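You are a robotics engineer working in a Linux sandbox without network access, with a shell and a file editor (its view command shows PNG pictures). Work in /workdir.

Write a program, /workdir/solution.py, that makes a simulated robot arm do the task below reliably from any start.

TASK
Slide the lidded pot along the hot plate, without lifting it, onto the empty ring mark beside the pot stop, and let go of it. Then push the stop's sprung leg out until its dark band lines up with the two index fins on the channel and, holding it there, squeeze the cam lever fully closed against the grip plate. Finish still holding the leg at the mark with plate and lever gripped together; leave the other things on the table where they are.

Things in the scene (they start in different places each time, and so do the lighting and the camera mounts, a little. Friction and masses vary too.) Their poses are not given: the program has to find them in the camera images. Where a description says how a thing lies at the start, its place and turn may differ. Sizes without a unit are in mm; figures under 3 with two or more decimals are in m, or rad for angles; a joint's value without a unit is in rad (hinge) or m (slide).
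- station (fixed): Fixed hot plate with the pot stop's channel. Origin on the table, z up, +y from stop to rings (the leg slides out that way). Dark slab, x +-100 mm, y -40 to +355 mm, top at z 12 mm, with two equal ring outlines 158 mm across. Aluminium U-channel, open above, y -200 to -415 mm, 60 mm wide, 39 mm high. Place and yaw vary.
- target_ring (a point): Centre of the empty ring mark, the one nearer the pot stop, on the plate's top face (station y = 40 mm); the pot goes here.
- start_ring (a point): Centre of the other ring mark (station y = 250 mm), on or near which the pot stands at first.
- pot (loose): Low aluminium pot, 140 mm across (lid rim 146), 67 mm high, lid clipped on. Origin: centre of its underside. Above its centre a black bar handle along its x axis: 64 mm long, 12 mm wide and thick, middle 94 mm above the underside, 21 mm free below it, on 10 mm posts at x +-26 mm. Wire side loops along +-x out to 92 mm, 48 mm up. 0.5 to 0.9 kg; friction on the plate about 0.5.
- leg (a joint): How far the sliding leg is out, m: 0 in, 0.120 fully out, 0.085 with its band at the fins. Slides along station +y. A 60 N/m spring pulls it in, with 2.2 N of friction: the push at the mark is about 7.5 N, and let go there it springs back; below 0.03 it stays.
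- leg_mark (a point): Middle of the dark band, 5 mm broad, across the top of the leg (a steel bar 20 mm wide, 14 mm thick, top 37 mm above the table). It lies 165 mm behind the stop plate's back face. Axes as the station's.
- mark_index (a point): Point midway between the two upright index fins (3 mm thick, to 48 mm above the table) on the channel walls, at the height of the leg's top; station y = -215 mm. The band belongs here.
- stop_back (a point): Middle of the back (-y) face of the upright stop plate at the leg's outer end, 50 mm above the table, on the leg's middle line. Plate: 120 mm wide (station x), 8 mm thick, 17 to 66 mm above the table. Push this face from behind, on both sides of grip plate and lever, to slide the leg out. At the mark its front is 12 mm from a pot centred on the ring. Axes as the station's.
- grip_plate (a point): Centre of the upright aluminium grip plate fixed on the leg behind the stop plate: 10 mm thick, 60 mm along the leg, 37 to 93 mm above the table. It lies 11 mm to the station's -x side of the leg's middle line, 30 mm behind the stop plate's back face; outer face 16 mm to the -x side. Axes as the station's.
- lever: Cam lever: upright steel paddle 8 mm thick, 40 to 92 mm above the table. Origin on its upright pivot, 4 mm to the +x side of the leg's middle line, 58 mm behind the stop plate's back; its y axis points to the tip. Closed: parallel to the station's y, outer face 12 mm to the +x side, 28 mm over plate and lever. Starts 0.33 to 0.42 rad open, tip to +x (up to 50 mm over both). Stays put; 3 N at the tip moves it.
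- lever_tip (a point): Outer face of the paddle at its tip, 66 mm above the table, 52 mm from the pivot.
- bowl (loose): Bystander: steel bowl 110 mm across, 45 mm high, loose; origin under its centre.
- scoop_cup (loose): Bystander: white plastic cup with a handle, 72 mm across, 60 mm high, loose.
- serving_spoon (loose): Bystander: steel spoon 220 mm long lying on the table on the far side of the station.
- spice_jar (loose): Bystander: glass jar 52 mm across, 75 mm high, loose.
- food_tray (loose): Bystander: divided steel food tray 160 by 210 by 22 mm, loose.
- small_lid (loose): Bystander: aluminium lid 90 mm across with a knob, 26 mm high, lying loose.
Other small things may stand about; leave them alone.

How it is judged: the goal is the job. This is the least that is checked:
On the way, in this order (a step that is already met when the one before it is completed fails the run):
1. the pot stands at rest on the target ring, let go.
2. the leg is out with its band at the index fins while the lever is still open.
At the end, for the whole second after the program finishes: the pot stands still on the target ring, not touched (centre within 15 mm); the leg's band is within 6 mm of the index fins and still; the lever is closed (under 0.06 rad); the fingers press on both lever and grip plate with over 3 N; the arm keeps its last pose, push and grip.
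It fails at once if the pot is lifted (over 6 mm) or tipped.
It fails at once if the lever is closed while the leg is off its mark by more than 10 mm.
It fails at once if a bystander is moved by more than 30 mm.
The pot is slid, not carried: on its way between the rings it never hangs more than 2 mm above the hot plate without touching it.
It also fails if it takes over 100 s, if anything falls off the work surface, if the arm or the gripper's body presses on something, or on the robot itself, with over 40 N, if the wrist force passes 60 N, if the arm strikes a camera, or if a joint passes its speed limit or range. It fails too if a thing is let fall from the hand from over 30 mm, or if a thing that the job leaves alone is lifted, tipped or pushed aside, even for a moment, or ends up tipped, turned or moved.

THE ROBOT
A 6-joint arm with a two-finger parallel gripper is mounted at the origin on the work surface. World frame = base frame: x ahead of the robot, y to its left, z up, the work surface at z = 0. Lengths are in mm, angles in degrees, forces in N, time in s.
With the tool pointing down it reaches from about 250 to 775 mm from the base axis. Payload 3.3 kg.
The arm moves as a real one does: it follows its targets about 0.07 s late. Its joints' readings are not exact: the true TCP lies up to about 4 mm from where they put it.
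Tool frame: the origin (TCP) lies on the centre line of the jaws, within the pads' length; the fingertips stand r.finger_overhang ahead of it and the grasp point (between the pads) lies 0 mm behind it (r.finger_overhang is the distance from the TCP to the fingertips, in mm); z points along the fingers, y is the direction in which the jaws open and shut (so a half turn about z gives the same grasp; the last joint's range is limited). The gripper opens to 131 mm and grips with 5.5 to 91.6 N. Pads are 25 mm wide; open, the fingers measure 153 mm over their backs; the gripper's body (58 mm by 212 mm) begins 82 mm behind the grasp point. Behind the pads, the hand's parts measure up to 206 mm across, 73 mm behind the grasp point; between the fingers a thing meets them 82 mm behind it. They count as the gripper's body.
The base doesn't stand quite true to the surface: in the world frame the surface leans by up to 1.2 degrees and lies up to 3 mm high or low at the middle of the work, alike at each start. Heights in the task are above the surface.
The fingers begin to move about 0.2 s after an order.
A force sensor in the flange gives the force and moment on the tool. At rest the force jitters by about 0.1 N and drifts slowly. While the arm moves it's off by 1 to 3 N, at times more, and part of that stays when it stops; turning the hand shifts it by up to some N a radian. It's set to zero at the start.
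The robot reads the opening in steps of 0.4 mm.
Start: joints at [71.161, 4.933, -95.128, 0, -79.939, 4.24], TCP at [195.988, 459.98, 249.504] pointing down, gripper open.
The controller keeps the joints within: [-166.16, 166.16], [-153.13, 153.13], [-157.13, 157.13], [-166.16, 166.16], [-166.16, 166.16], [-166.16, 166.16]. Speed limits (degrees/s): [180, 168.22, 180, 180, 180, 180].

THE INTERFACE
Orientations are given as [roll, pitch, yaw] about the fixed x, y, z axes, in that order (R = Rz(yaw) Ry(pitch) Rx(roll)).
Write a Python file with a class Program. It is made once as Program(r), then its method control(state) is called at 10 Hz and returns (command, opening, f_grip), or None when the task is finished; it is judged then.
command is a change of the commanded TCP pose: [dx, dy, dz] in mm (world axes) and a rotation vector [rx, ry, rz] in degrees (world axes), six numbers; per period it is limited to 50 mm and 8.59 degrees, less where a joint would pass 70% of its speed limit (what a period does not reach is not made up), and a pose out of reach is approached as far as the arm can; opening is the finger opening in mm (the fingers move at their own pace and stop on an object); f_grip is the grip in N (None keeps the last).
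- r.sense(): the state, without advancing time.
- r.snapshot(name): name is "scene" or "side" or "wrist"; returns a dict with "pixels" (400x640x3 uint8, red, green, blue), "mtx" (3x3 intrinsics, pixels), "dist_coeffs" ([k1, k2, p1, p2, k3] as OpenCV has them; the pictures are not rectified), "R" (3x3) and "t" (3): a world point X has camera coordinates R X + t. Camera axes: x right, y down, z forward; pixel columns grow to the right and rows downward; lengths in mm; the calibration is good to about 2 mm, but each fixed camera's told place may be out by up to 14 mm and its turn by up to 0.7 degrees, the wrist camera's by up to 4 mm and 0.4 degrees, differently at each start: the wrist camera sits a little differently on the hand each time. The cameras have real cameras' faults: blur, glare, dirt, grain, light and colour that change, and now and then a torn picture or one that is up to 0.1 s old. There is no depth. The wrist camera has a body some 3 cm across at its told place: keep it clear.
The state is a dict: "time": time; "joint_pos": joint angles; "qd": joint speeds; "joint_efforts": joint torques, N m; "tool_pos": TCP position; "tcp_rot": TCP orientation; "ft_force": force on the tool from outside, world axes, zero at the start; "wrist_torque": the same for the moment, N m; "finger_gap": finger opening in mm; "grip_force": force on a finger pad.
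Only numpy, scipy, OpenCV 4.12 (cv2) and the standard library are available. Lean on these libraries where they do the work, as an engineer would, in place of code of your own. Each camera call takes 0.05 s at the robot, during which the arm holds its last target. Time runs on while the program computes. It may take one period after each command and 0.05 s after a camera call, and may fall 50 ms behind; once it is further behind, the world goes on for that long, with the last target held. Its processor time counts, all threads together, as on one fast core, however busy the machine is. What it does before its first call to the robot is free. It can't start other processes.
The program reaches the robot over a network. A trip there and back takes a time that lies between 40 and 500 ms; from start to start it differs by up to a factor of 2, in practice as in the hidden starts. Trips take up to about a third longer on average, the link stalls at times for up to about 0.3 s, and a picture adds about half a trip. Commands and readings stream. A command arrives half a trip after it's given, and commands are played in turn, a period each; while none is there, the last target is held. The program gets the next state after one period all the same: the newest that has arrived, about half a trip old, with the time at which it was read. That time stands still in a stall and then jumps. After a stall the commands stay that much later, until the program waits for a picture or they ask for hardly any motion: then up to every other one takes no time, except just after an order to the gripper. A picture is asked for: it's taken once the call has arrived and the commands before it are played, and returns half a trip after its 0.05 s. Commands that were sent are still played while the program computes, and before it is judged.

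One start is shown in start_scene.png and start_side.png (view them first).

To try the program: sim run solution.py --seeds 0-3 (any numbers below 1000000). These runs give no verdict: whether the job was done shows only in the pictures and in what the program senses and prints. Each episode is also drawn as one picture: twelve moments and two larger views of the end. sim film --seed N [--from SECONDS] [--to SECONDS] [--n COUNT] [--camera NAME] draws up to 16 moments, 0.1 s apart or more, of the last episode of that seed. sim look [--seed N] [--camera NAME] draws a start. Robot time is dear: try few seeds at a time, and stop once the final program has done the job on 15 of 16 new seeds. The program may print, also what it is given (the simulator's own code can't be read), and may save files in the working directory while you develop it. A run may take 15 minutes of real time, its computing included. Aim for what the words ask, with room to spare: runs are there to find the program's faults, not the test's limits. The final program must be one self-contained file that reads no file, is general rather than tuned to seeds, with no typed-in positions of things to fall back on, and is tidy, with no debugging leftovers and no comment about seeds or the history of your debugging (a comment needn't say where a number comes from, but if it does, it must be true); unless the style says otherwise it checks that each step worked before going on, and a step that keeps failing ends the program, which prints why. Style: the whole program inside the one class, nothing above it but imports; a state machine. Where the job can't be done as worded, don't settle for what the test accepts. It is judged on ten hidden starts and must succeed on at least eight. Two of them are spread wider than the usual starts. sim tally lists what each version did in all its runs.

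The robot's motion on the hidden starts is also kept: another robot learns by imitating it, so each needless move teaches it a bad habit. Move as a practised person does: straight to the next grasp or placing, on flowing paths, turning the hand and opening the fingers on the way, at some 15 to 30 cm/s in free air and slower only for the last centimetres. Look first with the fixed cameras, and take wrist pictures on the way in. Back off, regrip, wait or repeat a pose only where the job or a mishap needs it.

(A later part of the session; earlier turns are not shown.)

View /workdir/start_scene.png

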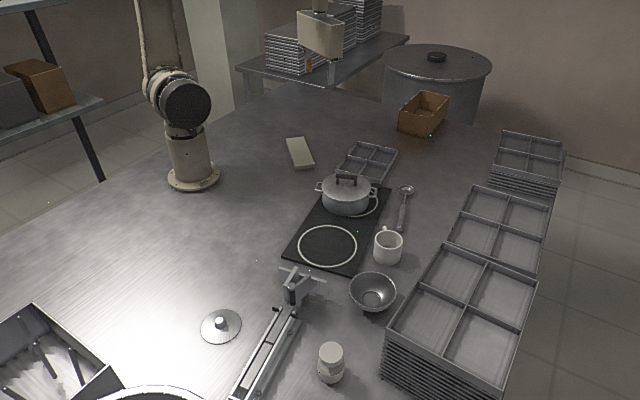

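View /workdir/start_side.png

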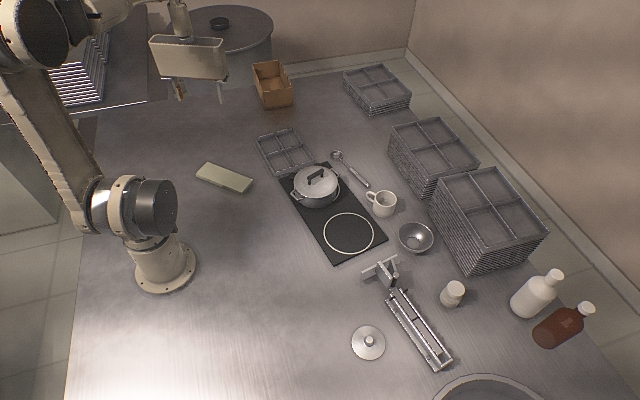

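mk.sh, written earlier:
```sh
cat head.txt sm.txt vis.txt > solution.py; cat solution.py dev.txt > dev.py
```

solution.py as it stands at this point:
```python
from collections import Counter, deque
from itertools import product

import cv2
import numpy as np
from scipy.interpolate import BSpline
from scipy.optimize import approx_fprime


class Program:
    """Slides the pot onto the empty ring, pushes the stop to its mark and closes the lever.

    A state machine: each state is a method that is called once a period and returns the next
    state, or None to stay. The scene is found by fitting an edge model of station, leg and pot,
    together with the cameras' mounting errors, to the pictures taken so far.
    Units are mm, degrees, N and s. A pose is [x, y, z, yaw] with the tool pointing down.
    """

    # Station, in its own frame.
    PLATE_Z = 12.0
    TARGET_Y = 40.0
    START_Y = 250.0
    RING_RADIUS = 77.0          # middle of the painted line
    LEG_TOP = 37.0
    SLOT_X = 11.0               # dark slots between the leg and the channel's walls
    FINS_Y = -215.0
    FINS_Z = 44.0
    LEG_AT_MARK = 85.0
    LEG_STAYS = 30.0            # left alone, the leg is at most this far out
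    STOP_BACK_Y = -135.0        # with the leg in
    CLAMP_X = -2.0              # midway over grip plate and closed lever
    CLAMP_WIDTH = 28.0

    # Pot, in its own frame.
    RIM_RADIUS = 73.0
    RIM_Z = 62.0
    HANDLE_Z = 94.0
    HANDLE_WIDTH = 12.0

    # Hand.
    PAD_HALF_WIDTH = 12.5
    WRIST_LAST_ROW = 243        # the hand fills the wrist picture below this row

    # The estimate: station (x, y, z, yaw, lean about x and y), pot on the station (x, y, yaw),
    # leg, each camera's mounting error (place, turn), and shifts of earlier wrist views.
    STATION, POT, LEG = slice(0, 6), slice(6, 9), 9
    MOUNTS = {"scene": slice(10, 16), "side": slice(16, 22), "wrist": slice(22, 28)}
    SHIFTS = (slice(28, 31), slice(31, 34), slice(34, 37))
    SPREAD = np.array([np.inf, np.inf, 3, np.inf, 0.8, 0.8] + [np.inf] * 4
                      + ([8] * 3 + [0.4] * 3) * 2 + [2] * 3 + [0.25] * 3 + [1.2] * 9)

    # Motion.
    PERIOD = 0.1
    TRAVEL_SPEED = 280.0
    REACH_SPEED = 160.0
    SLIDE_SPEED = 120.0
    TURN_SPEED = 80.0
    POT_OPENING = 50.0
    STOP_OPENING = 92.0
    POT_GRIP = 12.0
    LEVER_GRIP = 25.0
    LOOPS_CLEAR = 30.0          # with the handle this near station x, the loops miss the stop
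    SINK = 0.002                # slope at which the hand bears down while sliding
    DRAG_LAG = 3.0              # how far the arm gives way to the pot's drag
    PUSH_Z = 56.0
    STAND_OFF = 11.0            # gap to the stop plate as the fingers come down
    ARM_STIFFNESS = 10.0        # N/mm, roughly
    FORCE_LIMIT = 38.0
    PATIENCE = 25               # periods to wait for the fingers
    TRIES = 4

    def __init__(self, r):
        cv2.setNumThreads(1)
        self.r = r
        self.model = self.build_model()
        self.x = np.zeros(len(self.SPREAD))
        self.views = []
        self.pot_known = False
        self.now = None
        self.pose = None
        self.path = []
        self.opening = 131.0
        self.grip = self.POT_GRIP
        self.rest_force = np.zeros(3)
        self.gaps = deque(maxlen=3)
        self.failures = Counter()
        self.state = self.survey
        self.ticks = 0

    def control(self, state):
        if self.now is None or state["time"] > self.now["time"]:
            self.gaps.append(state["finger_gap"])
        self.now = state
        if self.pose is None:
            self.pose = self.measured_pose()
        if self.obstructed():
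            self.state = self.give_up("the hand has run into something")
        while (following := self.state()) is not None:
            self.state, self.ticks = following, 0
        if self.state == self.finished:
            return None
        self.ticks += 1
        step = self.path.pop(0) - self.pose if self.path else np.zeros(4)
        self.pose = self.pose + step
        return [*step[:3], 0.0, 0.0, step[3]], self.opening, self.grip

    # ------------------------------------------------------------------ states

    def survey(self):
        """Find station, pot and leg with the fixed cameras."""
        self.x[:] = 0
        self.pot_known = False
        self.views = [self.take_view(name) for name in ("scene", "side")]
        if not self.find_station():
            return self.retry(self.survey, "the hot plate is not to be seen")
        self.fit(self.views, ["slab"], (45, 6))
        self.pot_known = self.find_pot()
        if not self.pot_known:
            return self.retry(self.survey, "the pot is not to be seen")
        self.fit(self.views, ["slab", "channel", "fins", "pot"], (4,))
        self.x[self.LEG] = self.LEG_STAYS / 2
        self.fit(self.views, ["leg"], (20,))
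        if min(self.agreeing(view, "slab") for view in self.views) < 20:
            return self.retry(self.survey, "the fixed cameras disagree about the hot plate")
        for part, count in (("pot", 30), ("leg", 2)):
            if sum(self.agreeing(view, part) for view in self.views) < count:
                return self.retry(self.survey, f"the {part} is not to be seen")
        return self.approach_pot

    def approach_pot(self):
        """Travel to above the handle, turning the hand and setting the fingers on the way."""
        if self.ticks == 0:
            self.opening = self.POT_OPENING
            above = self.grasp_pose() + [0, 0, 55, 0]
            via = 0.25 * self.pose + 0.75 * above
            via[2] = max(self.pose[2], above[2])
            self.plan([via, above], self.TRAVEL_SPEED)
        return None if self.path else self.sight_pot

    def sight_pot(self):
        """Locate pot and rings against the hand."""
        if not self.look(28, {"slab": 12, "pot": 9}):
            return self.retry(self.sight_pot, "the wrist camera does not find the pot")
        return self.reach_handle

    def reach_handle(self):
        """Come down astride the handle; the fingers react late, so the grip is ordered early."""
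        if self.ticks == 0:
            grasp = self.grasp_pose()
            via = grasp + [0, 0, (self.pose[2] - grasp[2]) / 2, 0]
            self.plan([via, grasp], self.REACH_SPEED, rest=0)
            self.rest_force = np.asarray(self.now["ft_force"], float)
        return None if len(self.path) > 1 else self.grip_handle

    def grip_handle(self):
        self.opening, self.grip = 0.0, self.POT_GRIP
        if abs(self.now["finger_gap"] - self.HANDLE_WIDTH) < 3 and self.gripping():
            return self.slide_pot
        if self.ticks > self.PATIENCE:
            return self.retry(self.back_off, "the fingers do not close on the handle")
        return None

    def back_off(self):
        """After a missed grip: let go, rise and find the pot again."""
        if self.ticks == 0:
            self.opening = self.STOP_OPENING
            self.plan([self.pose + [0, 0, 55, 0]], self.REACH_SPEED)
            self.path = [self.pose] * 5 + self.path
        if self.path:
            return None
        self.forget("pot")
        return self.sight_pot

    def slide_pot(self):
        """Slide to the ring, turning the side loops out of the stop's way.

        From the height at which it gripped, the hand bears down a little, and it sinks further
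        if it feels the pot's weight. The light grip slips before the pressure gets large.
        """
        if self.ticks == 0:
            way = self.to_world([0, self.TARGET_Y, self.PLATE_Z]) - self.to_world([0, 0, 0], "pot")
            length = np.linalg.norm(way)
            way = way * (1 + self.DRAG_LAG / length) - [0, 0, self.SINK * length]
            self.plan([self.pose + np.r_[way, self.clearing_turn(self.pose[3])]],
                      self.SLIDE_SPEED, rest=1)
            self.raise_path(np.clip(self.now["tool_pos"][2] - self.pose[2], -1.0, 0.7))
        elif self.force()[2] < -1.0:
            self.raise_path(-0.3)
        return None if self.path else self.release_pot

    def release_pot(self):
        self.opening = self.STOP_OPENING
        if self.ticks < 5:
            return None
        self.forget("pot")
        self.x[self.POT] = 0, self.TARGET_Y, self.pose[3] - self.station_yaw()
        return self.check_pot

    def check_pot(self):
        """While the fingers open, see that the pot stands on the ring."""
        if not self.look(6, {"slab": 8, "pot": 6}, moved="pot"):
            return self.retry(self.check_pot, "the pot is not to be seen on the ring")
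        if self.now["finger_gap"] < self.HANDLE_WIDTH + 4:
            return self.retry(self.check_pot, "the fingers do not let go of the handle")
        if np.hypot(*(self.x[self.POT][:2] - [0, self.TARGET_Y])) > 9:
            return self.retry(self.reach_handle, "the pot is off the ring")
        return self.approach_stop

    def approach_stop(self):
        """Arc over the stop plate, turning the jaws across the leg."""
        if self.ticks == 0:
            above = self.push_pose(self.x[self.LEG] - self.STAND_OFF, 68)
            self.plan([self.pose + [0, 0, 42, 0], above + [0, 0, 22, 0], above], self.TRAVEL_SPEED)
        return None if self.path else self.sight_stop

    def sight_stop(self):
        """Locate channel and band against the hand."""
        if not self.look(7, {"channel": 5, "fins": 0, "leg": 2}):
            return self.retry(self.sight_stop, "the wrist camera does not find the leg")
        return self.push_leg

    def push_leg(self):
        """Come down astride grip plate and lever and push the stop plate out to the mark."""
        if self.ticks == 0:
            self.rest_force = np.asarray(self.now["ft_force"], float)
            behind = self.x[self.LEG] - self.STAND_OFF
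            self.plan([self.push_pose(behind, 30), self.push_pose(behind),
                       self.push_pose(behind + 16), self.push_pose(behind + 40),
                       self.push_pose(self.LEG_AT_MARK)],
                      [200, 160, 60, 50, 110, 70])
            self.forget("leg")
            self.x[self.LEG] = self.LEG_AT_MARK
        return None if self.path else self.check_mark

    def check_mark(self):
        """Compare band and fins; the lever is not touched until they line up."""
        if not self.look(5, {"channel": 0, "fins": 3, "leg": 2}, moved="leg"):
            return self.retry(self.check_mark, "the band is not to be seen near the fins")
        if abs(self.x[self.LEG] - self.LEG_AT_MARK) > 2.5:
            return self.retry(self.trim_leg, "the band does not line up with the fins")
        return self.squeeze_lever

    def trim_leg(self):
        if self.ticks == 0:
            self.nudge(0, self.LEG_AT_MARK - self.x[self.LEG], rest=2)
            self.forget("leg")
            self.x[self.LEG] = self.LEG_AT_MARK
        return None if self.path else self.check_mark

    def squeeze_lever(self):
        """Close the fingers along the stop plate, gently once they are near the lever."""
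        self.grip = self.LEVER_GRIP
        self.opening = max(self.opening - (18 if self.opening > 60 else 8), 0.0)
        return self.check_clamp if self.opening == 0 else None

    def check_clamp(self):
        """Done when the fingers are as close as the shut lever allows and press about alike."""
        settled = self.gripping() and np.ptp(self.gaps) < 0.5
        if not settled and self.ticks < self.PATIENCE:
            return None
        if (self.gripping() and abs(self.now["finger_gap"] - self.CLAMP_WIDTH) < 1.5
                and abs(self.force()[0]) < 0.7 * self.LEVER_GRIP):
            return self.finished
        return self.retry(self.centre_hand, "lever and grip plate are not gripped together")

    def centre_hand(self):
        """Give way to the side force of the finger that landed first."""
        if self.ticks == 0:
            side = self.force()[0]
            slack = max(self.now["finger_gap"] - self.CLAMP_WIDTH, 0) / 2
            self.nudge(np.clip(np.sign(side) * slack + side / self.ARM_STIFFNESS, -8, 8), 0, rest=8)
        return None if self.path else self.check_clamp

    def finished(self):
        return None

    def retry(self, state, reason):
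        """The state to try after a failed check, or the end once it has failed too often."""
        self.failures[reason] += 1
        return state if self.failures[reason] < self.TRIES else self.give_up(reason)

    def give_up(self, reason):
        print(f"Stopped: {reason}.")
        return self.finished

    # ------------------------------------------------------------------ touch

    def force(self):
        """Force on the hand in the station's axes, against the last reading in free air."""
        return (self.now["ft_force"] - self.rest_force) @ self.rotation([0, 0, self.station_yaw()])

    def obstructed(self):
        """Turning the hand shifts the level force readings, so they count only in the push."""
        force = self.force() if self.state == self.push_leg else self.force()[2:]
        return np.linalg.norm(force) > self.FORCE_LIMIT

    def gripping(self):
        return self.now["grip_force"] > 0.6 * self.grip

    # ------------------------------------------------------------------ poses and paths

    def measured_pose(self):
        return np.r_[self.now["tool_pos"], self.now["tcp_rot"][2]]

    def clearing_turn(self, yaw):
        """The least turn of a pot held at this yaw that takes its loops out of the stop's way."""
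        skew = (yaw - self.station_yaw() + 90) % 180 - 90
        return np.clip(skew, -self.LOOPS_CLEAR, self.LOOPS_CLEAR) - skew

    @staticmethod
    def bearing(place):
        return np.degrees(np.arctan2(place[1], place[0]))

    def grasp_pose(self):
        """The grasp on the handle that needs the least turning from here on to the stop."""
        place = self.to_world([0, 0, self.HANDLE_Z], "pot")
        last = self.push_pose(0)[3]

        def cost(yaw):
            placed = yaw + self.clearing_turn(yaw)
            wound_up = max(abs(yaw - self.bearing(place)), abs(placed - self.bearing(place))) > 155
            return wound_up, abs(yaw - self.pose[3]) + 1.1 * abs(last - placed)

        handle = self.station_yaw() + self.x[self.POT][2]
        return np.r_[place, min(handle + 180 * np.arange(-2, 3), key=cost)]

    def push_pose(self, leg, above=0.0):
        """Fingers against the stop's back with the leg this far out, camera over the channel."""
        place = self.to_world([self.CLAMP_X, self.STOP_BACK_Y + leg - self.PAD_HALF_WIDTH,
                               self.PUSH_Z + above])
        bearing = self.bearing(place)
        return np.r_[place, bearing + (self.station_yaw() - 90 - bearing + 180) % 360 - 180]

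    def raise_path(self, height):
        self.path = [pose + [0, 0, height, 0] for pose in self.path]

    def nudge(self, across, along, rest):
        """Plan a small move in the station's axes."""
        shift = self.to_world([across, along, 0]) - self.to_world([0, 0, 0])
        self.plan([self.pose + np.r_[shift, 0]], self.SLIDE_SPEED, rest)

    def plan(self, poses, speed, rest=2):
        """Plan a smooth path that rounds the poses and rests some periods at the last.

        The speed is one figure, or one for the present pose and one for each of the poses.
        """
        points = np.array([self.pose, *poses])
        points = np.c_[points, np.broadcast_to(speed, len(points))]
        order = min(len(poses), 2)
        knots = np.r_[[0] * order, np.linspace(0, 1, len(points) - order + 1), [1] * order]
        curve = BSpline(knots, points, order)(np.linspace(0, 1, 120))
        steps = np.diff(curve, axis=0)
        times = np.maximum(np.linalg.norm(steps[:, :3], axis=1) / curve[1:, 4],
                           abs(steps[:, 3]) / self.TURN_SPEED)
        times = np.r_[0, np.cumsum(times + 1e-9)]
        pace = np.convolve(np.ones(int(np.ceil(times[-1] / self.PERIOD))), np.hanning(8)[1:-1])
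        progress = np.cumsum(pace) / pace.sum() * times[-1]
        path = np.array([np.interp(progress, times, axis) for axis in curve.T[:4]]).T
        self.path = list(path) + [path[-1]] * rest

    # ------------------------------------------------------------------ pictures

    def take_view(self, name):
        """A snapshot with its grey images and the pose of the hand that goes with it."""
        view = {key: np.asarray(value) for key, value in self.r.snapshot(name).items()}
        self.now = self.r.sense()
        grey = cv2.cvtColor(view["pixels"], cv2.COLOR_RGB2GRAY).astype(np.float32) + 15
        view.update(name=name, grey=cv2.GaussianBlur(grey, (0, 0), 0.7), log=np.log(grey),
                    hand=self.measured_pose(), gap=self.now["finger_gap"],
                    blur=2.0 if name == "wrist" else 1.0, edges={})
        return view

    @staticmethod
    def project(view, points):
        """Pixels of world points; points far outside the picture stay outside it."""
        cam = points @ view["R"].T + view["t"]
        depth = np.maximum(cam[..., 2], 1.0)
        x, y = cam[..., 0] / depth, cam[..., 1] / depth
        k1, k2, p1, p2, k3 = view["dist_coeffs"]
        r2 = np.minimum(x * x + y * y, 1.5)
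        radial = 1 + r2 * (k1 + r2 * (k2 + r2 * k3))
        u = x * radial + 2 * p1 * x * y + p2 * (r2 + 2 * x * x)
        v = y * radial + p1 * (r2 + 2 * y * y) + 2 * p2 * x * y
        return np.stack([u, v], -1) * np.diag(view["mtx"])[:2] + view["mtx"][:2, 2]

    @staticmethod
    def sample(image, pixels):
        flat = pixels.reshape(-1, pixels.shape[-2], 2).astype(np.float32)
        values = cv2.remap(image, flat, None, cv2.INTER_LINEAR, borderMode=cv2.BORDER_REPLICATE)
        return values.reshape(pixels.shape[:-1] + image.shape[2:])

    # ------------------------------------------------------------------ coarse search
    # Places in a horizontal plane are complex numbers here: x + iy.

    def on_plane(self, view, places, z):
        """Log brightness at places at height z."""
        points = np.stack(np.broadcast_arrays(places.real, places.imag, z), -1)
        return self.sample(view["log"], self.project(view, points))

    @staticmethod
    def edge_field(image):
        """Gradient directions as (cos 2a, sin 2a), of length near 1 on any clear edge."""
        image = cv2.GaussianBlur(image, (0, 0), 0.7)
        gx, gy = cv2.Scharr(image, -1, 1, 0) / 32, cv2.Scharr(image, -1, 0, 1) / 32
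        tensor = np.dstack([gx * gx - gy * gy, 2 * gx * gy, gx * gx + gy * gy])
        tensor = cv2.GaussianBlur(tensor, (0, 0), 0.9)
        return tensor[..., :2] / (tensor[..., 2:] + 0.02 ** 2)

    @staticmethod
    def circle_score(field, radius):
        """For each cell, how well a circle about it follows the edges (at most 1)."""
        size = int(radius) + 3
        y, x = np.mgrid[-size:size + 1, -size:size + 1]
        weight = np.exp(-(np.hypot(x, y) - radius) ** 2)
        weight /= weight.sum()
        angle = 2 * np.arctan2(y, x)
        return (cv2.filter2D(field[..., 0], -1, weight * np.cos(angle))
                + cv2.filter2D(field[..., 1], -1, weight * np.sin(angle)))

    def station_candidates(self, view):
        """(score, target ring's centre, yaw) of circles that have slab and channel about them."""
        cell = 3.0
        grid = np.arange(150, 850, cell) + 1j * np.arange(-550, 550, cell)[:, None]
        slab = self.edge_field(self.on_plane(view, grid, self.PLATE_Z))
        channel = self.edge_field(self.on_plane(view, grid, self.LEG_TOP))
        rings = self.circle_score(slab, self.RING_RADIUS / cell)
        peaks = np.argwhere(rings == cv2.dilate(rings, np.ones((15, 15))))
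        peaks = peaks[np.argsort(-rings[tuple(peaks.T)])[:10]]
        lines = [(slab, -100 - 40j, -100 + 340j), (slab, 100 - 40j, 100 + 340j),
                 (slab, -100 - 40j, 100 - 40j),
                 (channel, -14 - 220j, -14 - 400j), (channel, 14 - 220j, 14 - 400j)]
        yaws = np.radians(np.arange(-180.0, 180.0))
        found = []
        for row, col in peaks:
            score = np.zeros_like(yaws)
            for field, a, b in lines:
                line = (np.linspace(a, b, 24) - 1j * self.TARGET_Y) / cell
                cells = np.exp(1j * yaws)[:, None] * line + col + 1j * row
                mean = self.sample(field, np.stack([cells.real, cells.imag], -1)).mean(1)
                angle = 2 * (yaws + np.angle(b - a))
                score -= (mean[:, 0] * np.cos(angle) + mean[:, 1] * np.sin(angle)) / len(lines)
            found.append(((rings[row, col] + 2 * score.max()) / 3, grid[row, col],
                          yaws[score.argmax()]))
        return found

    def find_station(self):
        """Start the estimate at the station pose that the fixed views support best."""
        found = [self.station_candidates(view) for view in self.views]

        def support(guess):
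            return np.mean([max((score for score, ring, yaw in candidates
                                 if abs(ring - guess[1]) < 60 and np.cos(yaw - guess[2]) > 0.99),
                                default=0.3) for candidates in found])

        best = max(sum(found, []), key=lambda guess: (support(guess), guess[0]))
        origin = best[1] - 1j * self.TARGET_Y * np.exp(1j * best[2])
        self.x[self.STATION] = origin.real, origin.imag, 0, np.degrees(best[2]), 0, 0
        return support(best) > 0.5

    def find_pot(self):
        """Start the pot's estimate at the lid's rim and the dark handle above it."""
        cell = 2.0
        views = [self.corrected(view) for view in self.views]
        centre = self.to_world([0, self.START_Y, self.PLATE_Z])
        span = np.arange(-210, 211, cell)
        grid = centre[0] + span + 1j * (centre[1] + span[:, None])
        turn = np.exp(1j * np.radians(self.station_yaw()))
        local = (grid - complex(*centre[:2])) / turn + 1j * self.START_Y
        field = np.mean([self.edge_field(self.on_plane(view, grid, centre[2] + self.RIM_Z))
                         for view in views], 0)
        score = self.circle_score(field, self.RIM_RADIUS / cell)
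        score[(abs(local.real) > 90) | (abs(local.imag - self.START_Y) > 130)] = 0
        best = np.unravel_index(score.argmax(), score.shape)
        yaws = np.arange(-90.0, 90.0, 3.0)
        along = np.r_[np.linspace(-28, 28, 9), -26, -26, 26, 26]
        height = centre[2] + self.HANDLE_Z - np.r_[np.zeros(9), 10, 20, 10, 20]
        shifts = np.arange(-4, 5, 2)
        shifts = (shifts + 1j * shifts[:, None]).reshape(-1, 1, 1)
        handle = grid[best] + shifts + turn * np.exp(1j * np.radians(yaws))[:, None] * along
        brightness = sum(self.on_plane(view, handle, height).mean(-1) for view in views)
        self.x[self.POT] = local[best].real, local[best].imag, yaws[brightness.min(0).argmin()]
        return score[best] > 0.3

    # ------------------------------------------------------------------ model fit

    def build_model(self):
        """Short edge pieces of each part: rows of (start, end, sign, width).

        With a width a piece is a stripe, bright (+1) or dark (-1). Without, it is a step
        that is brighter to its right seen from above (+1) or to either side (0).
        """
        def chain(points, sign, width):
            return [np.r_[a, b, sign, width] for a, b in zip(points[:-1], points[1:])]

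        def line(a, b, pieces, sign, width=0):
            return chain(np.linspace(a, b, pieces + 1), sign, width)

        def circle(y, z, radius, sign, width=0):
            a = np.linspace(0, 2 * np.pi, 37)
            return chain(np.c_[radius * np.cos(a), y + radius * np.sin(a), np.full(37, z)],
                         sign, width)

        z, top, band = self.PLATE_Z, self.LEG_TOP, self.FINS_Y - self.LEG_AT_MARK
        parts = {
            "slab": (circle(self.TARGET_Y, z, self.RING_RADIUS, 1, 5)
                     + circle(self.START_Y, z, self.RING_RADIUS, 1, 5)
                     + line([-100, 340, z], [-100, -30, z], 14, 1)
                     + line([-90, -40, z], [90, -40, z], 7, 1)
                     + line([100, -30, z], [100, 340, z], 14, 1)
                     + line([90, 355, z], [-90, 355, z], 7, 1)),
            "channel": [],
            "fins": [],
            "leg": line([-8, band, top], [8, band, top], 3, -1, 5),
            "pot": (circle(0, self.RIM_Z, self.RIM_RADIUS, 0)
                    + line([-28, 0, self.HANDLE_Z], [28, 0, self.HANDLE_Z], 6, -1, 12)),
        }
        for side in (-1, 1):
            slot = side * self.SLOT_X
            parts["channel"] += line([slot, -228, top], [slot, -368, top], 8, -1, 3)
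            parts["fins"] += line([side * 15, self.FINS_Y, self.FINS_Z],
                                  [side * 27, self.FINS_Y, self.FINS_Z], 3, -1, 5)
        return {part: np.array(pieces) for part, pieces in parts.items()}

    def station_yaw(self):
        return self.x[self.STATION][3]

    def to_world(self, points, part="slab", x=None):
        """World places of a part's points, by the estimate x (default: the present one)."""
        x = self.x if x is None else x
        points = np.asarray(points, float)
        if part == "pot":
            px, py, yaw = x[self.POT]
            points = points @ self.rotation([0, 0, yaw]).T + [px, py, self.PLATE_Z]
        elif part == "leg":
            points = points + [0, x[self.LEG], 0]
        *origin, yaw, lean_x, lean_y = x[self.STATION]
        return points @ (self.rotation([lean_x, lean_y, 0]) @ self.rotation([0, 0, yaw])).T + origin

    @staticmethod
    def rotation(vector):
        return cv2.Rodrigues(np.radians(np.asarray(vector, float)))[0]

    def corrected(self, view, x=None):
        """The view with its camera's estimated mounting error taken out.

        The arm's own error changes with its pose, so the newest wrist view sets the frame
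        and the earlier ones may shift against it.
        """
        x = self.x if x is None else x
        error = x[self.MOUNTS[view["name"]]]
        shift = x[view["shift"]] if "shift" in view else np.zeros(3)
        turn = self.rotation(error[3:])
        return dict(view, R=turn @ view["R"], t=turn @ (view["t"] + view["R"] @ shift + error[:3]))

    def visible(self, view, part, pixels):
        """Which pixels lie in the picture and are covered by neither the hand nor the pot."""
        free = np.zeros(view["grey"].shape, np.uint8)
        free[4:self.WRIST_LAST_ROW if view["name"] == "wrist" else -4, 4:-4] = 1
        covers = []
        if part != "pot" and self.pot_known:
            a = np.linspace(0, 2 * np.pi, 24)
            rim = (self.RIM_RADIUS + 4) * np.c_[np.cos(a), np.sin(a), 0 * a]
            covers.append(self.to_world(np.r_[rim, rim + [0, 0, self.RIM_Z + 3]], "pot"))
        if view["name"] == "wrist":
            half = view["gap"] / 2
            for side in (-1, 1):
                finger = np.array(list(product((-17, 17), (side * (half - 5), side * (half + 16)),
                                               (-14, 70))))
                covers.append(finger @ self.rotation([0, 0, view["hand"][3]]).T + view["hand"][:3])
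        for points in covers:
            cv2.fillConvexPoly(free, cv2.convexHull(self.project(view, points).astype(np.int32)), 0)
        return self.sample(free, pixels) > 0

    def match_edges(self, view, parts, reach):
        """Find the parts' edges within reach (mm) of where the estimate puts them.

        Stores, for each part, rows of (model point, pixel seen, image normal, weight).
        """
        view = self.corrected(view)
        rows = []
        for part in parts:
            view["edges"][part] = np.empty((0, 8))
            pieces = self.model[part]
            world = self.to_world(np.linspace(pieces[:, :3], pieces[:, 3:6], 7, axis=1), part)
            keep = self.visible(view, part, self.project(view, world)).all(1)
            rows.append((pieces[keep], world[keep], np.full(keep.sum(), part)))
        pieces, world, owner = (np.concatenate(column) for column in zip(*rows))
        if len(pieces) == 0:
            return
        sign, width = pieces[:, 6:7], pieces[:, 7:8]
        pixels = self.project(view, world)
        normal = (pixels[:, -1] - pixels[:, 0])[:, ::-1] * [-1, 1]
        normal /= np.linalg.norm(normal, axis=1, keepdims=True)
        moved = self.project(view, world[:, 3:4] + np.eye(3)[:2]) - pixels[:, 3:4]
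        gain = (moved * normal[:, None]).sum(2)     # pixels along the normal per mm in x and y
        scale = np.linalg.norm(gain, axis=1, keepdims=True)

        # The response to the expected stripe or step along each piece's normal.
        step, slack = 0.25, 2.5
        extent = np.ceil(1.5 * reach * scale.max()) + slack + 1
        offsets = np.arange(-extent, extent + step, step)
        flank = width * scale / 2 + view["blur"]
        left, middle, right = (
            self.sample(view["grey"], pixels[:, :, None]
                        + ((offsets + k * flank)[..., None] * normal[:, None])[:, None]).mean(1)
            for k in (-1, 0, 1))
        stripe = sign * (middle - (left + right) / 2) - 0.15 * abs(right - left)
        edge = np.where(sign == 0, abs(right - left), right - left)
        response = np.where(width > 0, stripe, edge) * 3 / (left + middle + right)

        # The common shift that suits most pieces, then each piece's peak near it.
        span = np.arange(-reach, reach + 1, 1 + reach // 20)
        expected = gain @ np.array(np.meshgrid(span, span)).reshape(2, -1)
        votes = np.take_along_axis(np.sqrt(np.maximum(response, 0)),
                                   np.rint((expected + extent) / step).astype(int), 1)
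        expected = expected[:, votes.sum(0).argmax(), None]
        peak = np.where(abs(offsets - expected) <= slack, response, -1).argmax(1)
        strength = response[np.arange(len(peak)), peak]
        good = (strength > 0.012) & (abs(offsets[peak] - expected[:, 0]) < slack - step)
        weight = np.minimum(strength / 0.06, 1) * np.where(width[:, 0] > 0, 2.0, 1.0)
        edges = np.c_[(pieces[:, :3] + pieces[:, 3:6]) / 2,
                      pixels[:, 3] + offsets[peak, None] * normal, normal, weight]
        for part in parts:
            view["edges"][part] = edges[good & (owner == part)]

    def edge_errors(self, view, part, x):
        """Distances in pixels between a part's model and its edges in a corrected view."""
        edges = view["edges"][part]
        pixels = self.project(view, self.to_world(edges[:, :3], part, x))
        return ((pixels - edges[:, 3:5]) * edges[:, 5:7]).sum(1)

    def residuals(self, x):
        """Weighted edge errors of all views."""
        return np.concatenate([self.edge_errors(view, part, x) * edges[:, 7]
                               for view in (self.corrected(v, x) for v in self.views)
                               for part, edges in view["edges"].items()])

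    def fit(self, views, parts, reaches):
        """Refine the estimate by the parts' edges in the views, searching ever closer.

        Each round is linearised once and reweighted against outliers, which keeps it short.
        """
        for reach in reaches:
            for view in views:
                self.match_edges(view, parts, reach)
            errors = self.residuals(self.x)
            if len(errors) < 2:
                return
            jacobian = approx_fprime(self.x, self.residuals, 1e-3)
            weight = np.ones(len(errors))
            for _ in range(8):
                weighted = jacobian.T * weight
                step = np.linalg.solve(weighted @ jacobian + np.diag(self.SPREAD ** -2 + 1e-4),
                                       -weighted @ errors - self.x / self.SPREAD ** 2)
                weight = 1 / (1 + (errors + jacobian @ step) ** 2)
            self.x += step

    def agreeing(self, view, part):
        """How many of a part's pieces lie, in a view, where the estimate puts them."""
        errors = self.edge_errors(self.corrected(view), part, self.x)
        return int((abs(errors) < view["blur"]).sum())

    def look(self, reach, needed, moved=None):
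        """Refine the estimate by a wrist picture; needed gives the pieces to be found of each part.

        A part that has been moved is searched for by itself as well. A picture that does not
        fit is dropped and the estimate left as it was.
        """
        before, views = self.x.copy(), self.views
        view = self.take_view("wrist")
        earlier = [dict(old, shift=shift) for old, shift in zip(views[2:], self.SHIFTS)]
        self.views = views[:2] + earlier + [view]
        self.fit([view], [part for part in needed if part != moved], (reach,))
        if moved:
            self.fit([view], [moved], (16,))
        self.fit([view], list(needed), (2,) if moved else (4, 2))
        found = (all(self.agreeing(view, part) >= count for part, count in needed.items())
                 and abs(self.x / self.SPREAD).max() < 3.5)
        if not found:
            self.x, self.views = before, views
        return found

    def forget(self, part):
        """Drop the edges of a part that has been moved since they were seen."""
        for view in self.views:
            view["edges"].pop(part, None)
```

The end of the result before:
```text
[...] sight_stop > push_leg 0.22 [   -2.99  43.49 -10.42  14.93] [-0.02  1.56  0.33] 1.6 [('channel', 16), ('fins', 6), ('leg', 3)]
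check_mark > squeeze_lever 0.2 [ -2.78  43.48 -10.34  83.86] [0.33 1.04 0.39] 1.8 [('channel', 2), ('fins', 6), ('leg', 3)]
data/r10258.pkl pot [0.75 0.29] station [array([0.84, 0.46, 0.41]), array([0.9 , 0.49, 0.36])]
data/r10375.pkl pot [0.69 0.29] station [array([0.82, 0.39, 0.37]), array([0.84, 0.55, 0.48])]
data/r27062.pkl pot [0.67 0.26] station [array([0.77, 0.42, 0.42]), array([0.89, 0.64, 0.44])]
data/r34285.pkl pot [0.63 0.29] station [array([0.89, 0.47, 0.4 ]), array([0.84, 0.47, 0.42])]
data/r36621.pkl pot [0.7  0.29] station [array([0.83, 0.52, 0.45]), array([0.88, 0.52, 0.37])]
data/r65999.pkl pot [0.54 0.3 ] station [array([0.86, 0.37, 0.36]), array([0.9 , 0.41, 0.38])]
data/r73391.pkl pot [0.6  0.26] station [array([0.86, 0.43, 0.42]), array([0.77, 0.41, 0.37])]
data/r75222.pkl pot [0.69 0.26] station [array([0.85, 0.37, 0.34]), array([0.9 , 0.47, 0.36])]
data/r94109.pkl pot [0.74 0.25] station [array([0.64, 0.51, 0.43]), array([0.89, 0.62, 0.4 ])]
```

```bash
cd /workdir; python3 - <<'E'
def R(a,b):
    global s
    assert a in s,a
    s=s.replace(a,b)
s=open('sm.txt').read()
R('self.push_pose(self.LEG_AT_MARK)]','self.push_pose(self.LEG_AT_MARK + self.PUSH_LAG)]')
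R('''    PUSH_Z = 56.0
''','''    PUSH_LAG = 1.0              # and to the leg's spring
    PUSH_Z = 56.0
''')
R('''            return self.finished
        return self.retry(self.centre_hand''','''            print(f"Done: pot {self.pot_offset():.1f} mm from the ring's centre, band "
                  f"{self.band_offset():+.1f} mm from the fins, lever and plate gripped at "
                  f"{self.now['finger_gap']:.1f} mm with {self.now['grip_force']:.0f} N.")
            return self.finished
        return self.retry(self.centre_hand''')
R('np.hypot(*(self.x[self.POT][:2] - [0, self.TARGET_Y])) > 9','self.pot_offset() > 9')
R('abs(self.x[self.LEG] - self.LEG_AT_MARK) > 2.5','abs(self.band_offset()) > 2.5')
R('self.LEG_AT_MARK - self.x[self.LEG], rest','-self.band_offset(), rest')
open('sm.txt','w').write(s)
s=open('vis.txt').read()
R('''    def to_world(''','''    def pot_offset(self):
        return np.hypot(*(self.x[self.POT][:2] - [0, self.TARGET_Y]))

    def band_offset(self):
        return self.x[self.LEG] - self.LEG_AT_MARK

    def to_world(''')
open('vis.txt','w').write(s)
E
sh mk.sh; sed -n 1,335p solution.py; sim run dev.py --seeds 100-103
```

```text
from collections import Counter, deque
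from itertools import product

import cv2
import numpy as np
from scipy.interpolate import BSpline
from scipy.optimize import approx_fprime


class Program:
    """Slides the pot onto the empty ring, pushes the stop to its mark and closes the lever.

    A state machine: each state is a method that is called once a period and returns the next
    state, or None to stay. The scene is found by fitting an edge model of station, leg and pot,
    together with the cameras' mounting errors, to the pictures taken so far.
    Units are mm, degrees, N and s. A pose is [x, y, z, yaw] with the tool pointing down.
    """

    # Station, in its own frame.
    PLATE_Z = 12.0
    TARGET_Y = 40.0
    START_Y = 250.0
    RING_RADIUS = 77.0          # middle of the painted line
    LEG_TOP = 37.0
    SLOT_X = 11.0               # dark slots between the leg and the channel's walls
    FINS_Y = -215.0
    FINS_Z = 44.0
    LEG_AT_MARK = 85.0
    LEG_STAYS = 30.0            # left alone, the leg is at most this far out
    STOP_BACK_Y = -135.0        # with the leg in
    CLAMP_X = -2.0              # midway over grip plate and closed lever
    CLAMP_WIDTH = 28.0

    # Pot, in its own frame.
    RIM_RADIUS = 73.0
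    RIM_Z = 62.0
    HANDLE_Z = 94.0
    HANDLE_WIDTH = 12.0

    # Hand.
    PAD_HALF_WIDTH = 12.5
    WRIST_LAST_ROW = 243        # the hand fills the wrist picture below this row

    # The estimate: station (x, y, z, yaw, lean about x and y), pot on the station (x, y, yaw),
    # leg, each camera's mounting error (place, turn), and shifts of earlier wrist views.
    STATION, POT, LEG = slice(0, 6), slice(6, 9), 9
    MOUNTS = {"scene": slice(10, 16), "side": slice(16, 22), "wrist": slice(22, 28)}
    SHIFTS = (slice(28, 31), slice(31, 34), slice(34, 37))
    SPREAD = np.array([np.inf, np.inf, 3, np.inf, 0.8, 0.8] + [np.inf] * 4
                      + ([8] * 3 + [0.4] * 3) * 2 + [2] * 3 + [0.25] * 3 + [1.2] * 9)

    # Motion.
    PERIOD = 0.1
    TRAVEL_SPEED = 280.0
    REACH_SPEED = 160.0
    SLIDE_SPEED = 120.0
    TURN_SPEED = 80.0
    POT_OPENING = 50.0
    STOP_OPENING = 92.0
    POT_GRIP = 12.0
    LEVER_GRIP = 25.0
    LOOPS_CLEAR = 30.0          # with the handle this near station x, the loops miss the stop
    SINK = 0.002                # slope at which the hand bears down while sliding
    DRAG_LAG = 3.0              # how far the arm gives way to the pot's drag
    PUSH_LAG = 1.0              # and to the leg's spring
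    PUSH_Z = 56.0
    STAND_OFF = 11.0            # gap to the stop plate as the fingers come down
    ARM_STIFFNESS = 10.0        # N/mm, roughly
    FORCE_LIMIT = 38.0
    PATIENCE = 25               # periods to wait for the fingers
    TRIES = 4

    def __init__(self, r):
        cv2.setNumThreads(1)
        self.r = r
        self.model = self.build_model()
        self.x = np.zeros(len(self.SPREAD))
        self.views = []
        self.pot_known = False
        self.now = None
        self.pose = None
        self.path = []
        self.opening = 131.0
        self.grip = self.POT_GRIP
        self.rest_force = np.zeros(3)
        self.gaps = deque(maxlen=3)
        self.failures = Counter()
        self.state = self.survey
        self.ticks = 0

    def control(self, state):
        if self.now is None or state["time"] > self.now["time"]:
            self.gaps.append(state["finger_gap"])
        self.now = state
        if self.pose is None:
            self.pose = self.measured_pose()
        if self.obstructed():
            self.state = self.give_up("the hand has run into something")
        while (following := self.state()) is not None:
            self.state, self.ticks = following, 0
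        if self.state == self.finished:
            return None
        self.ticks += 1
        step = self.path.pop(0) - self.pose if self.path else np.zeros(4)
        self.pose = self.pose + step
        return [*step[:3], 0.0, 0.0, step[3]], self.opening, self.grip

    # ------------------------------------------------------------------ states

    def survey(self):
        """Find station, pot and leg with the fixed cameras."""
        self.x[:] = 0
        self.pot_known = False
        self.views = [self.take_view(name) for name in ("scene", "side")]
        if not self.find_station():
            return self.retry(self.survey, "the hot plate is not to be seen")
        self.fit(self.views, ["slab"], (45, 6))
        self.pot_known = self.find_pot()
        if not self.pot_known:
            return self.retry(self.survey, "the pot is not to be seen")
        self.fit(self.views, ["slab", "channel", "fins", "pot"], (4,))
        self.x[self.LEG] = self.LEG_STAYS / 2
        self.fit(self.views, ["leg"], (20,))
        if min(self.agreeing(view, "slab") for view in self.views) < 20:
            return self.retry(self.survey, "the fixed cameras disagree about the hot plate")
        for part, count in (("pot", 30), ("leg", 2)):
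            if sum(self.agreeing(view, part) for view in self.views) < count:
                return self.retry(self.survey, f"the {part} is not to be seen")
        return self.approach_pot

    def approach_pot(self):
        """Travel to above the handle, turning the hand and setting the fingers on the way."""
        if self.ticks == 0:
            self.opening = self.POT_OPENING
            above = self.grasp_pose() + [0, 0, 55, 0]
            via = 0.25 * self.pose + 0.75 * above
            via[2] = max(self.pose[2], above[2])
            self.plan([via, above], self.TRAVEL_SPEED)
        return None if self.path else self.sight_pot

    def sight_pot(self):
        """Locate pot and rings against the hand."""
        if not self.look(28, {"slab": 12, "pot": 9}):
            return self.retry(self.sight_pot, "the wrist camera does not find the pot")
        return self.reach_handle

    def reach_handle(self):
        """Come down astride the handle; the fingers react late, so the grip is ordered early."""
        if self.ticks == 0:
            grasp = self.grasp_pose()
            via = grasp + [0, 0, (self.pose[2] - grasp[2]) / 2, 0]
            self.plan([via, grasp], self.REACH_SPEED, rest=0)
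            self.rest_force = np.asarray(self.now["ft_force"], float)
        return None if len(self.path) > 1 else self.grip_handle

    def grip_handle(self):
        self.opening, self.grip = 0.0, self.POT_GRIP
        if abs(self.now["finger_gap"] - self.HANDLE_WIDTH) < 3 and self.gripping():
            return self.slide_pot
        if self.ticks > self.PATIENCE:
            return self.retry(self.back_off, "the fingers do not close on the handle")
        return None

    def back_off(self):
        """After a missed grip: let go, rise and find the pot again."""
        if self.ticks == 0:
            self.opening = self.STOP_OPENING
            self.plan([self.pose + [0, 0, 55, 0]], self.REACH_SPEED)
            self.path = [self.pose] * 5 + self.path
        if self.path:
            return None
        self.forget("pot")
        return self.sight_pot

    def slide_pot(self):
        """Slide to the ring, turning the side loops out of the stop's way.

        From the height at which it gripped, the hand bears down a little, and it sinks further
        if it feels the pot's weight. The light grip slips before the pressure gets large.
        """
        if self.ticks == 0:
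            way = self.to_world([0, self.TARGET_Y, self.PLATE_Z]) - self.to_world([0, 0, 0], "pot")
            length = np.linalg.norm(way)
            way = way * (1 + self.DRAG_LAG / length) - [0, 0, self.SINK * length]
            self.plan([self.pose + np.r_[way, self.clearing_turn(self.pose[3])]],
                      self.SLIDE_SPEED, rest=1)
            self.raise_path(np.clip(self.now["tool_pos"][2] - self.pose[2], -1.0, 0.7))
        elif self.force()[2] < -1.0:
            self.raise_path(-0.3)
        return None if self.path else self.release_pot

    def release_pot(self):
        self.opening = self.STOP_OPENING
        if self.ticks < 5:
            return None
        self.forget("pot")
        self.x[self.POT] = 0, self.TARGET_Y, self.pose[3] - self.station_yaw()
        return self.check_pot

    def check_pot(self):
        """While the fingers open, see that the pot stands on the ring."""
        if not self.look(6, {"slab": 8, "pot": 6}, moved="pot"):
            return self.retry(self.check_pot, "the pot is not to be seen on the ring")
        if self.now["finger_gap"] < self.HANDLE_WIDTH + 4:
            return self.retry(self.check_pot, "the fingers do not let go of the handle")
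        if self.pot_offset() > 9:
            return self.retry(self.reach_handle, "the pot is off the ring")
        return self.approach_stop

    def approach_stop(self):
        """Arc over the stop plate, turning the jaws across the leg."""
        if self.ticks == 0:
            above = self.push_pose(self.x[self.LEG] - self.STAND_OFF, 68)
            self.plan([self.pose + [0, 0, 42, 0], above + [0, 0, 22, 0], above], self.TRAVEL_SPEED)
        return None if self.path else self.sight_stop

    def sight_stop(self):
        """Locate channel and band against the hand."""
        if not self.look(7, {"channel": 5, "fins": 0, "leg": 2}):
            return self.retry(self.sight_stop, "the wrist camera does not find the leg")
        return self.push_leg

    def push_leg(self):
        """Come down astride grip plate and lever and push the stop plate out to the mark."""
        if self.ticks == 0:
            self.rest_force = np.asarray(self.now["ft_force"], float)
            behind = self.x[self.LEG] - self.STAND_OFF
            self.plan([self.push_pose(behind, 30), self.push_pose(behind),
                       self.push_pose(behind + 16), self.push_pose(behind + 40),
                       self.push_pose(self.LEG_AT_MARK + self.PUSH_LAG)],
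                      [200, 160, 60, 50, 110, 70])
            self.forget("leg")
            self.x[self.LEG] = self.LEG_AT_MARK
        return None if self.path else self.check_mark

    def check_mark(self):
        """Compare band and fins; the lever is not touched until they line up."""
        if not self.look(5, {"channel": 0, "fins": 3, "leg": 2}, moved="leg"):
            return self.retry(self.check_mark, "the band is not to be seen near the fins")
        if abs(self.band_offset()) > 2.5:
            return self.retry(self.trim_leg, "the band does not line up with the fins")
        return self.squeeze_lever

    def trim_leg(self):
        if self.ticks == 0:
            self.nudge(0, -self.band_offset(), rest=2)
            self.forget("leg")
            self.x[self.LEG] = self.LEG_AT_MARK
        return None if self.path else self.check_mark

    def squeeze_lever(self):
        """Close the fingers along the stop plate, gently once they are near the lever."""
        self.grip = self.LEVER_GRIP
        self.opening = max(self.opening - (18 if self.opening > 60 else 8), 0.0)
        return self.check_clamp if self.opening == 0 else None

    def check_clamp(self):
        """Done when the fingers are as close as the shut lever allows and press about alike."""
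        settled = self.gripping() and np.ptp(self.gaps) < 0.5
        if not settled and self.ticks < self.PATIENCE:
            return None
        if (self.gripping() and abs(self.now["finger_gap"] - self.CLAMP_WIDTH) < 1.5
                and abs(self.force()[0]) < 0.7 * self.LEVER_GRIP):
            print(f"Done: pot {self.pot_offset():.1f} mm from the ring's centre, band "
                  f"{self.band_offset():+.1f} mm from the fins, lever and plate gripped at "
                  f"{self.now['finger_gap']:.1f} mm with {self.now['grip_force']:.0f} N.")
            return self.finished
        return self.retry(self.centre_hand, "lever and grip plate are not gripped together")

    def centre_hand(self):
        """Give way to the side force of the finger that landed first."""
        if self.ticks == 0:
            side = self.force()[0]
            slack = max(self.now["finger_gap"] - self.CLAMP_WIDTH, 0) / 2
            self.nudge(np.clip(np.sign(side) * slack + side / self.ARM_STIFFNESS, -8, 8), 0, rest=8)
        return None if self.path else self.check_clamp

    def finished(self):
        return None

    def retry(self, state, reason):
        """The state to try after a failed check, or the end once it has failed too often."""
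        self.failures[reason] += 1
        return state if self.failures[reason] < self.TRIES else self.give_up(reason)

    def give_up(self, reason):
        print(f"Stopped: {reason}.")
        return self.finished

    # ------------------------------------------------------------------ touch

    def force(self):
        """Force on the hand in the station's axes, against the last reading in free air."""
        return (self.now["ft_force"] - self.rest_force) @ self.rotation([0, 0, self.station_yaw()])

    def obstructed(self):
        """Turning the hand shifts the level force readings, so they count only in the push."""
        force = self.force() if self.state == self.push_leg else self.force()[2:]
        return np.linalg.norm(force) > self.FORCE_LIMIT

    def gripping(self):
        return self.now["grip_force"] > 0.6 * self.grip

    # ------------------------------------------------------------------ poses and paths

    def measured_pose(self):
        return np.r_[self.now["tool_pos"], self.now["tcp_rot"][2]]

    def clearing_turn(self, yaw):
        """The least turn of a pot held at this yaw that takes its loops out of the stop's way."""
        skew = (yaw - self.station_yaw() + 90) % 180 - 90
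        return np.clip(skew, -self.LOOPS_CLEAR, self.LOOPS_CLEAR) - skew

    @staticmethod
    def bearing(place):
        return np.degrees(np.arctan2(place[1], place[0]))

    def grasp_pose(self):
        """The grasp on the handle that needs the least turning from here on to the stop."""
        place = self.to_world([0, 0, self.HANDLE_Z], "pot")
        last = self.push_pose(0)[3]

        def cost(yaw):
            placed = yaw + self.clearing_turn(yaw)
            wound_up = max(abs(yaw - self.bearing(place)), abs(placed - self.bearing(place))) > 155
            return wound_up, abs(yaw - self.pose[3]) + 1.1 * abs(last - placed)

        handle = self.station_yaw() + self.x[self.POT][2]
        return np.r_[place, min(handle + 180 * np.arange(-2, 3), key=cost)]

    def push_pose(self, leg, above=0.0):
        """Fingers against the stop's back with the leg this far out, camera over the channel."""
        place = self.to_world([self.CLAMP_X, self.STOP_BACK_Y + leg - self.PAD_HALF_WIDTH,
                               self.PUSH_Z + above])
        bearing = self.bearing(place)
seed 100: ran (20.87 s, 0.65 s of it while the program computed)
  peaks (forces smoothed over 0.04 s; joint_speed as a share of its limit): {'wrist_N': 19.35, 'joint_speed': 0.37}
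  printed:
    0.0 survey [537.99  66.6   -0.13 -13.21  -0.41  -0.35  16.87 244.88  25.45  20.11] [0. 0. 0.] [('slab', 72), ('channel', 16), ('fins', 6), ('pot', 36), ('leg', 3)]
    3.9 sight_pot [534.74  73.34   0.3  -13.48  -0.28  -0.1   16.55 247.18  25.43  19.64] [-0.51  0.42 -0.32] [('slab', 24), ('pot', 23)]
    9.7 check_pot [535.24  70.88   0.35 -13.25  -0.18  -0.75  -2.9   42.37  22.01  20.25] [-0.28  0.48 -0.11] [('slab', 44), ('pot', 16)]
    12.8 sight_stop [538.15  71.65  -0.3  -13.22  -0.14  -0.83  -3.18  42.27  22.67  85.  ] [-0.29  2.79  0.73] [('channel', 16), ('fins', 6)]
    16.0 check_mark [538.08  71.94  -1.05 -13.2    0.09  -0.91  -3.29  42.35  22.49  83.51] [-0.42  2.29  1.12] [('channel', 2), ('fins', 6), ('leg', 3)]
    Done: pot 4.0 mm from the ring's centre, band -1.5 mm from the fins, lever and plate gripped at 27.7 mm with 26 N.
    END 18.4 gap 27.74 grip 26.10897450707853 F [-3.43 -5.15  5.06]
    slideFz [ 1  1  2  2  2  1  3 10 14 14 14 13 13 13 12 13 13 12 13 12 13 12 12 13 12 13 12 12 11]
    final leg True 84.2
    id 80474
seed 101: ran (21.32 s, 0.73 s of it while the program computed)
  peaks (forces smoothed over 0.04 s; joint_speed as a share of its limit): {'wrist_N': 19.54, 'joint_speed': 0.34}
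  printed:
    0.0 survey [545.72  45.77  -0.11   2.98  -0.45  -0.29   1.1  262.2  -85.07  29.07] [0. 0. 0.] [('slab', 81), ('channel', 16), ('fins', 6), ('pot', 38), ('leg', 3)]
    4.4 sight_pot [550.1   55.31   0.72   2.81  -0.36  -0.31   1.68 262.62 -85.76  29.04] [-0.39  0.92 -0.11] [('slab', 57), ('pot', 24)]
    10.2 check_pot [550.8   54.84   0.34   2.86  -0.44  -0.39  -0.64  42.85 -33.22  29.  ] [0.39 1.1  0.04] [('slab', 26), ('pot', 19)]
    12.8 sight_stop [550.01  54.27   0.35   2.87  -0.48  -0.41  -0.54  43.   -33.19  85.  ] [-0.14  0.77 -0.18] [('channel', 14), ('fins', 6)]
    16.1 check_mark [550.22  54.34   0.11   2.87  -0.32  -0.39  -0.64  43.27 -33.21  86.91] [-0.1   0.69  0.05] [('channel', 2), ('fins', 6), ('leg', 3)]
    Done: pot 3.3 mm from the ring's centre, band +1.9 mm from the fins, lever and plate gripped at 27.7 mm with 26 N.
    END 18.7 gap 27.74 grip 26.06915560485504 F [ 1.29 -6.98  3.5 ]
    slideFz [-2  1  0  1  1  0  0  4 13 14 14 13 13 13 12 13 13 13 13 13 13 11 14 14 14 14 15 14 13 13]
    final leg True 87.0
    id 25842
seed 102: ran (19.78 s, 0.72 s of it while the program computed)
  peaks (forces smoothed over 0.04 s; joint_speed as a share of its limit): {'wrist_N': 18.76, 'joint_speed': 0.34}
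  printed:
    0.0 survey [546.7  -85.62   0.23  -5.62  -0.17  -0.25  10.37 225.87  -4.51  28.65] [0. 0. 0.] [('slab', 67), ('channel', 16), ('fins', 6), ('pot', 29), ('leg', 3)]
    4.0 sight_pot [552.62 -72.99  -0.32  -5.66  -0.27  -0.25  10.93 226.2    4.9   28.65] [-1.53 -0.36  0.42] [('slab', 68), ('pot', 28)]
    9.2 check_pot [554.02 -74.2   -1.36  -5.73  -0.05  -0.36  -0.27  42.49   4.81  28.59] [-0.75 -0.11  0.95] [('slab', 58), ('pot', 21)]
    12.1 sight_stop [552.21 -73.83  -1.01  -5.74  -0.06  -0.3   -0.31  42.51   4.77  85.  ] [-0.81 -0.79  0.45] [('channel', 14), ('fins', 6)]
    15.0 check_mark [552.15 -73.76  -1.47  -5.73   0.11  -0.31  -0.39  42.49   4.73  84.27] [-1.18 -1.25  0.71] [('channel', 2), ('fins', 6), ('leg', 3)]
    Done: pot 2.5 mm from the ring's centre, band -0.7 mm from the fins, lever and plate gripped at 27.7 mm with 25 N.
    END 17.4 gap 27.74 grip 25.450065416498546 F [-1.9  -6.33 -0.81]
    slideFz [ 3  3  3  3  3  6  7 16 16 15 15 15 15 16 16 16 16 16 17 17 17 17 18 17 17 18 17]
    final leg True 84.7
    id 81146
seed 103: ran (19.05 s, 0.68 s of it while the program computed)
  peaks (forces smoothed over 0.04 s; joint_speed as a share of its limit): {'wrist_N': 23.19, 'joint_speed': 0.37}
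  printed:
    0.0 survey [560.58 -61.51   0.32  10.3    0.08  -0.09  10.1  197.37 -90.83  20.27] [0. 0. 0.] [('slab', 60), ('channel', 16), ('fins', 6), ('pot', 35), ('leg', 3)]
    3.9 sight_pot [573.56 -58.6    1.01  10.12  -0.11  -0.09  10.27 199.42 -90.08  20.16] [ 1.08 -0.16 -0.45] [('slab', 35), ('pot', 24)]
    8.7 check_pot [572.24 -59.43  -0.5   10.08   0.33  -0.53   3.55  42.54  26.88  20.08] [0.95 0.25 0.36] [('slab', 44), ('pot', 18)]
    11.7 sight_stop [573.   -57.63  -0.09  10.19   0.27  -0.59   3.1   42.46  26.77  85.  ] [1.42 1.62 0.36] [('channel', 8), ('fins', 6)]
    14.7 check_mark [573.1  -58.26  -0.49  10.19   0.4   -0.63   3.05  42.52  26.77  85.31] [1.05 0.75 0.45] [('channel', 2), ('fins', 6), ('leg', 3)]
    Done: pot 4.0 mm from the ring's centre, band +0.3 mm from the fins, lever and plate gripped at 27.7 mm with 26 N.
    END 16.9 gap 27.74 grip 26.152379366412788 F [ 1.65 -5.86 -2.09]
    slideFz [ 2  3  4  4  3  4  8 12 14 15 16 15 16 16 16 20 22 24 20 12 13 13 14 15 14]
    final leg True 85.6
    id 75124
seed 100 drawn, picture: /workdir/pics/film_24_100.png
seed 101 drawn, picture: /workdir/pics/film_24_101.png
seed 102 drawn, picture: /workdir/pics/film_24_102.png
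seed 103 drawn, picture: /workdir/pics/film_24_103.png
4 run
```

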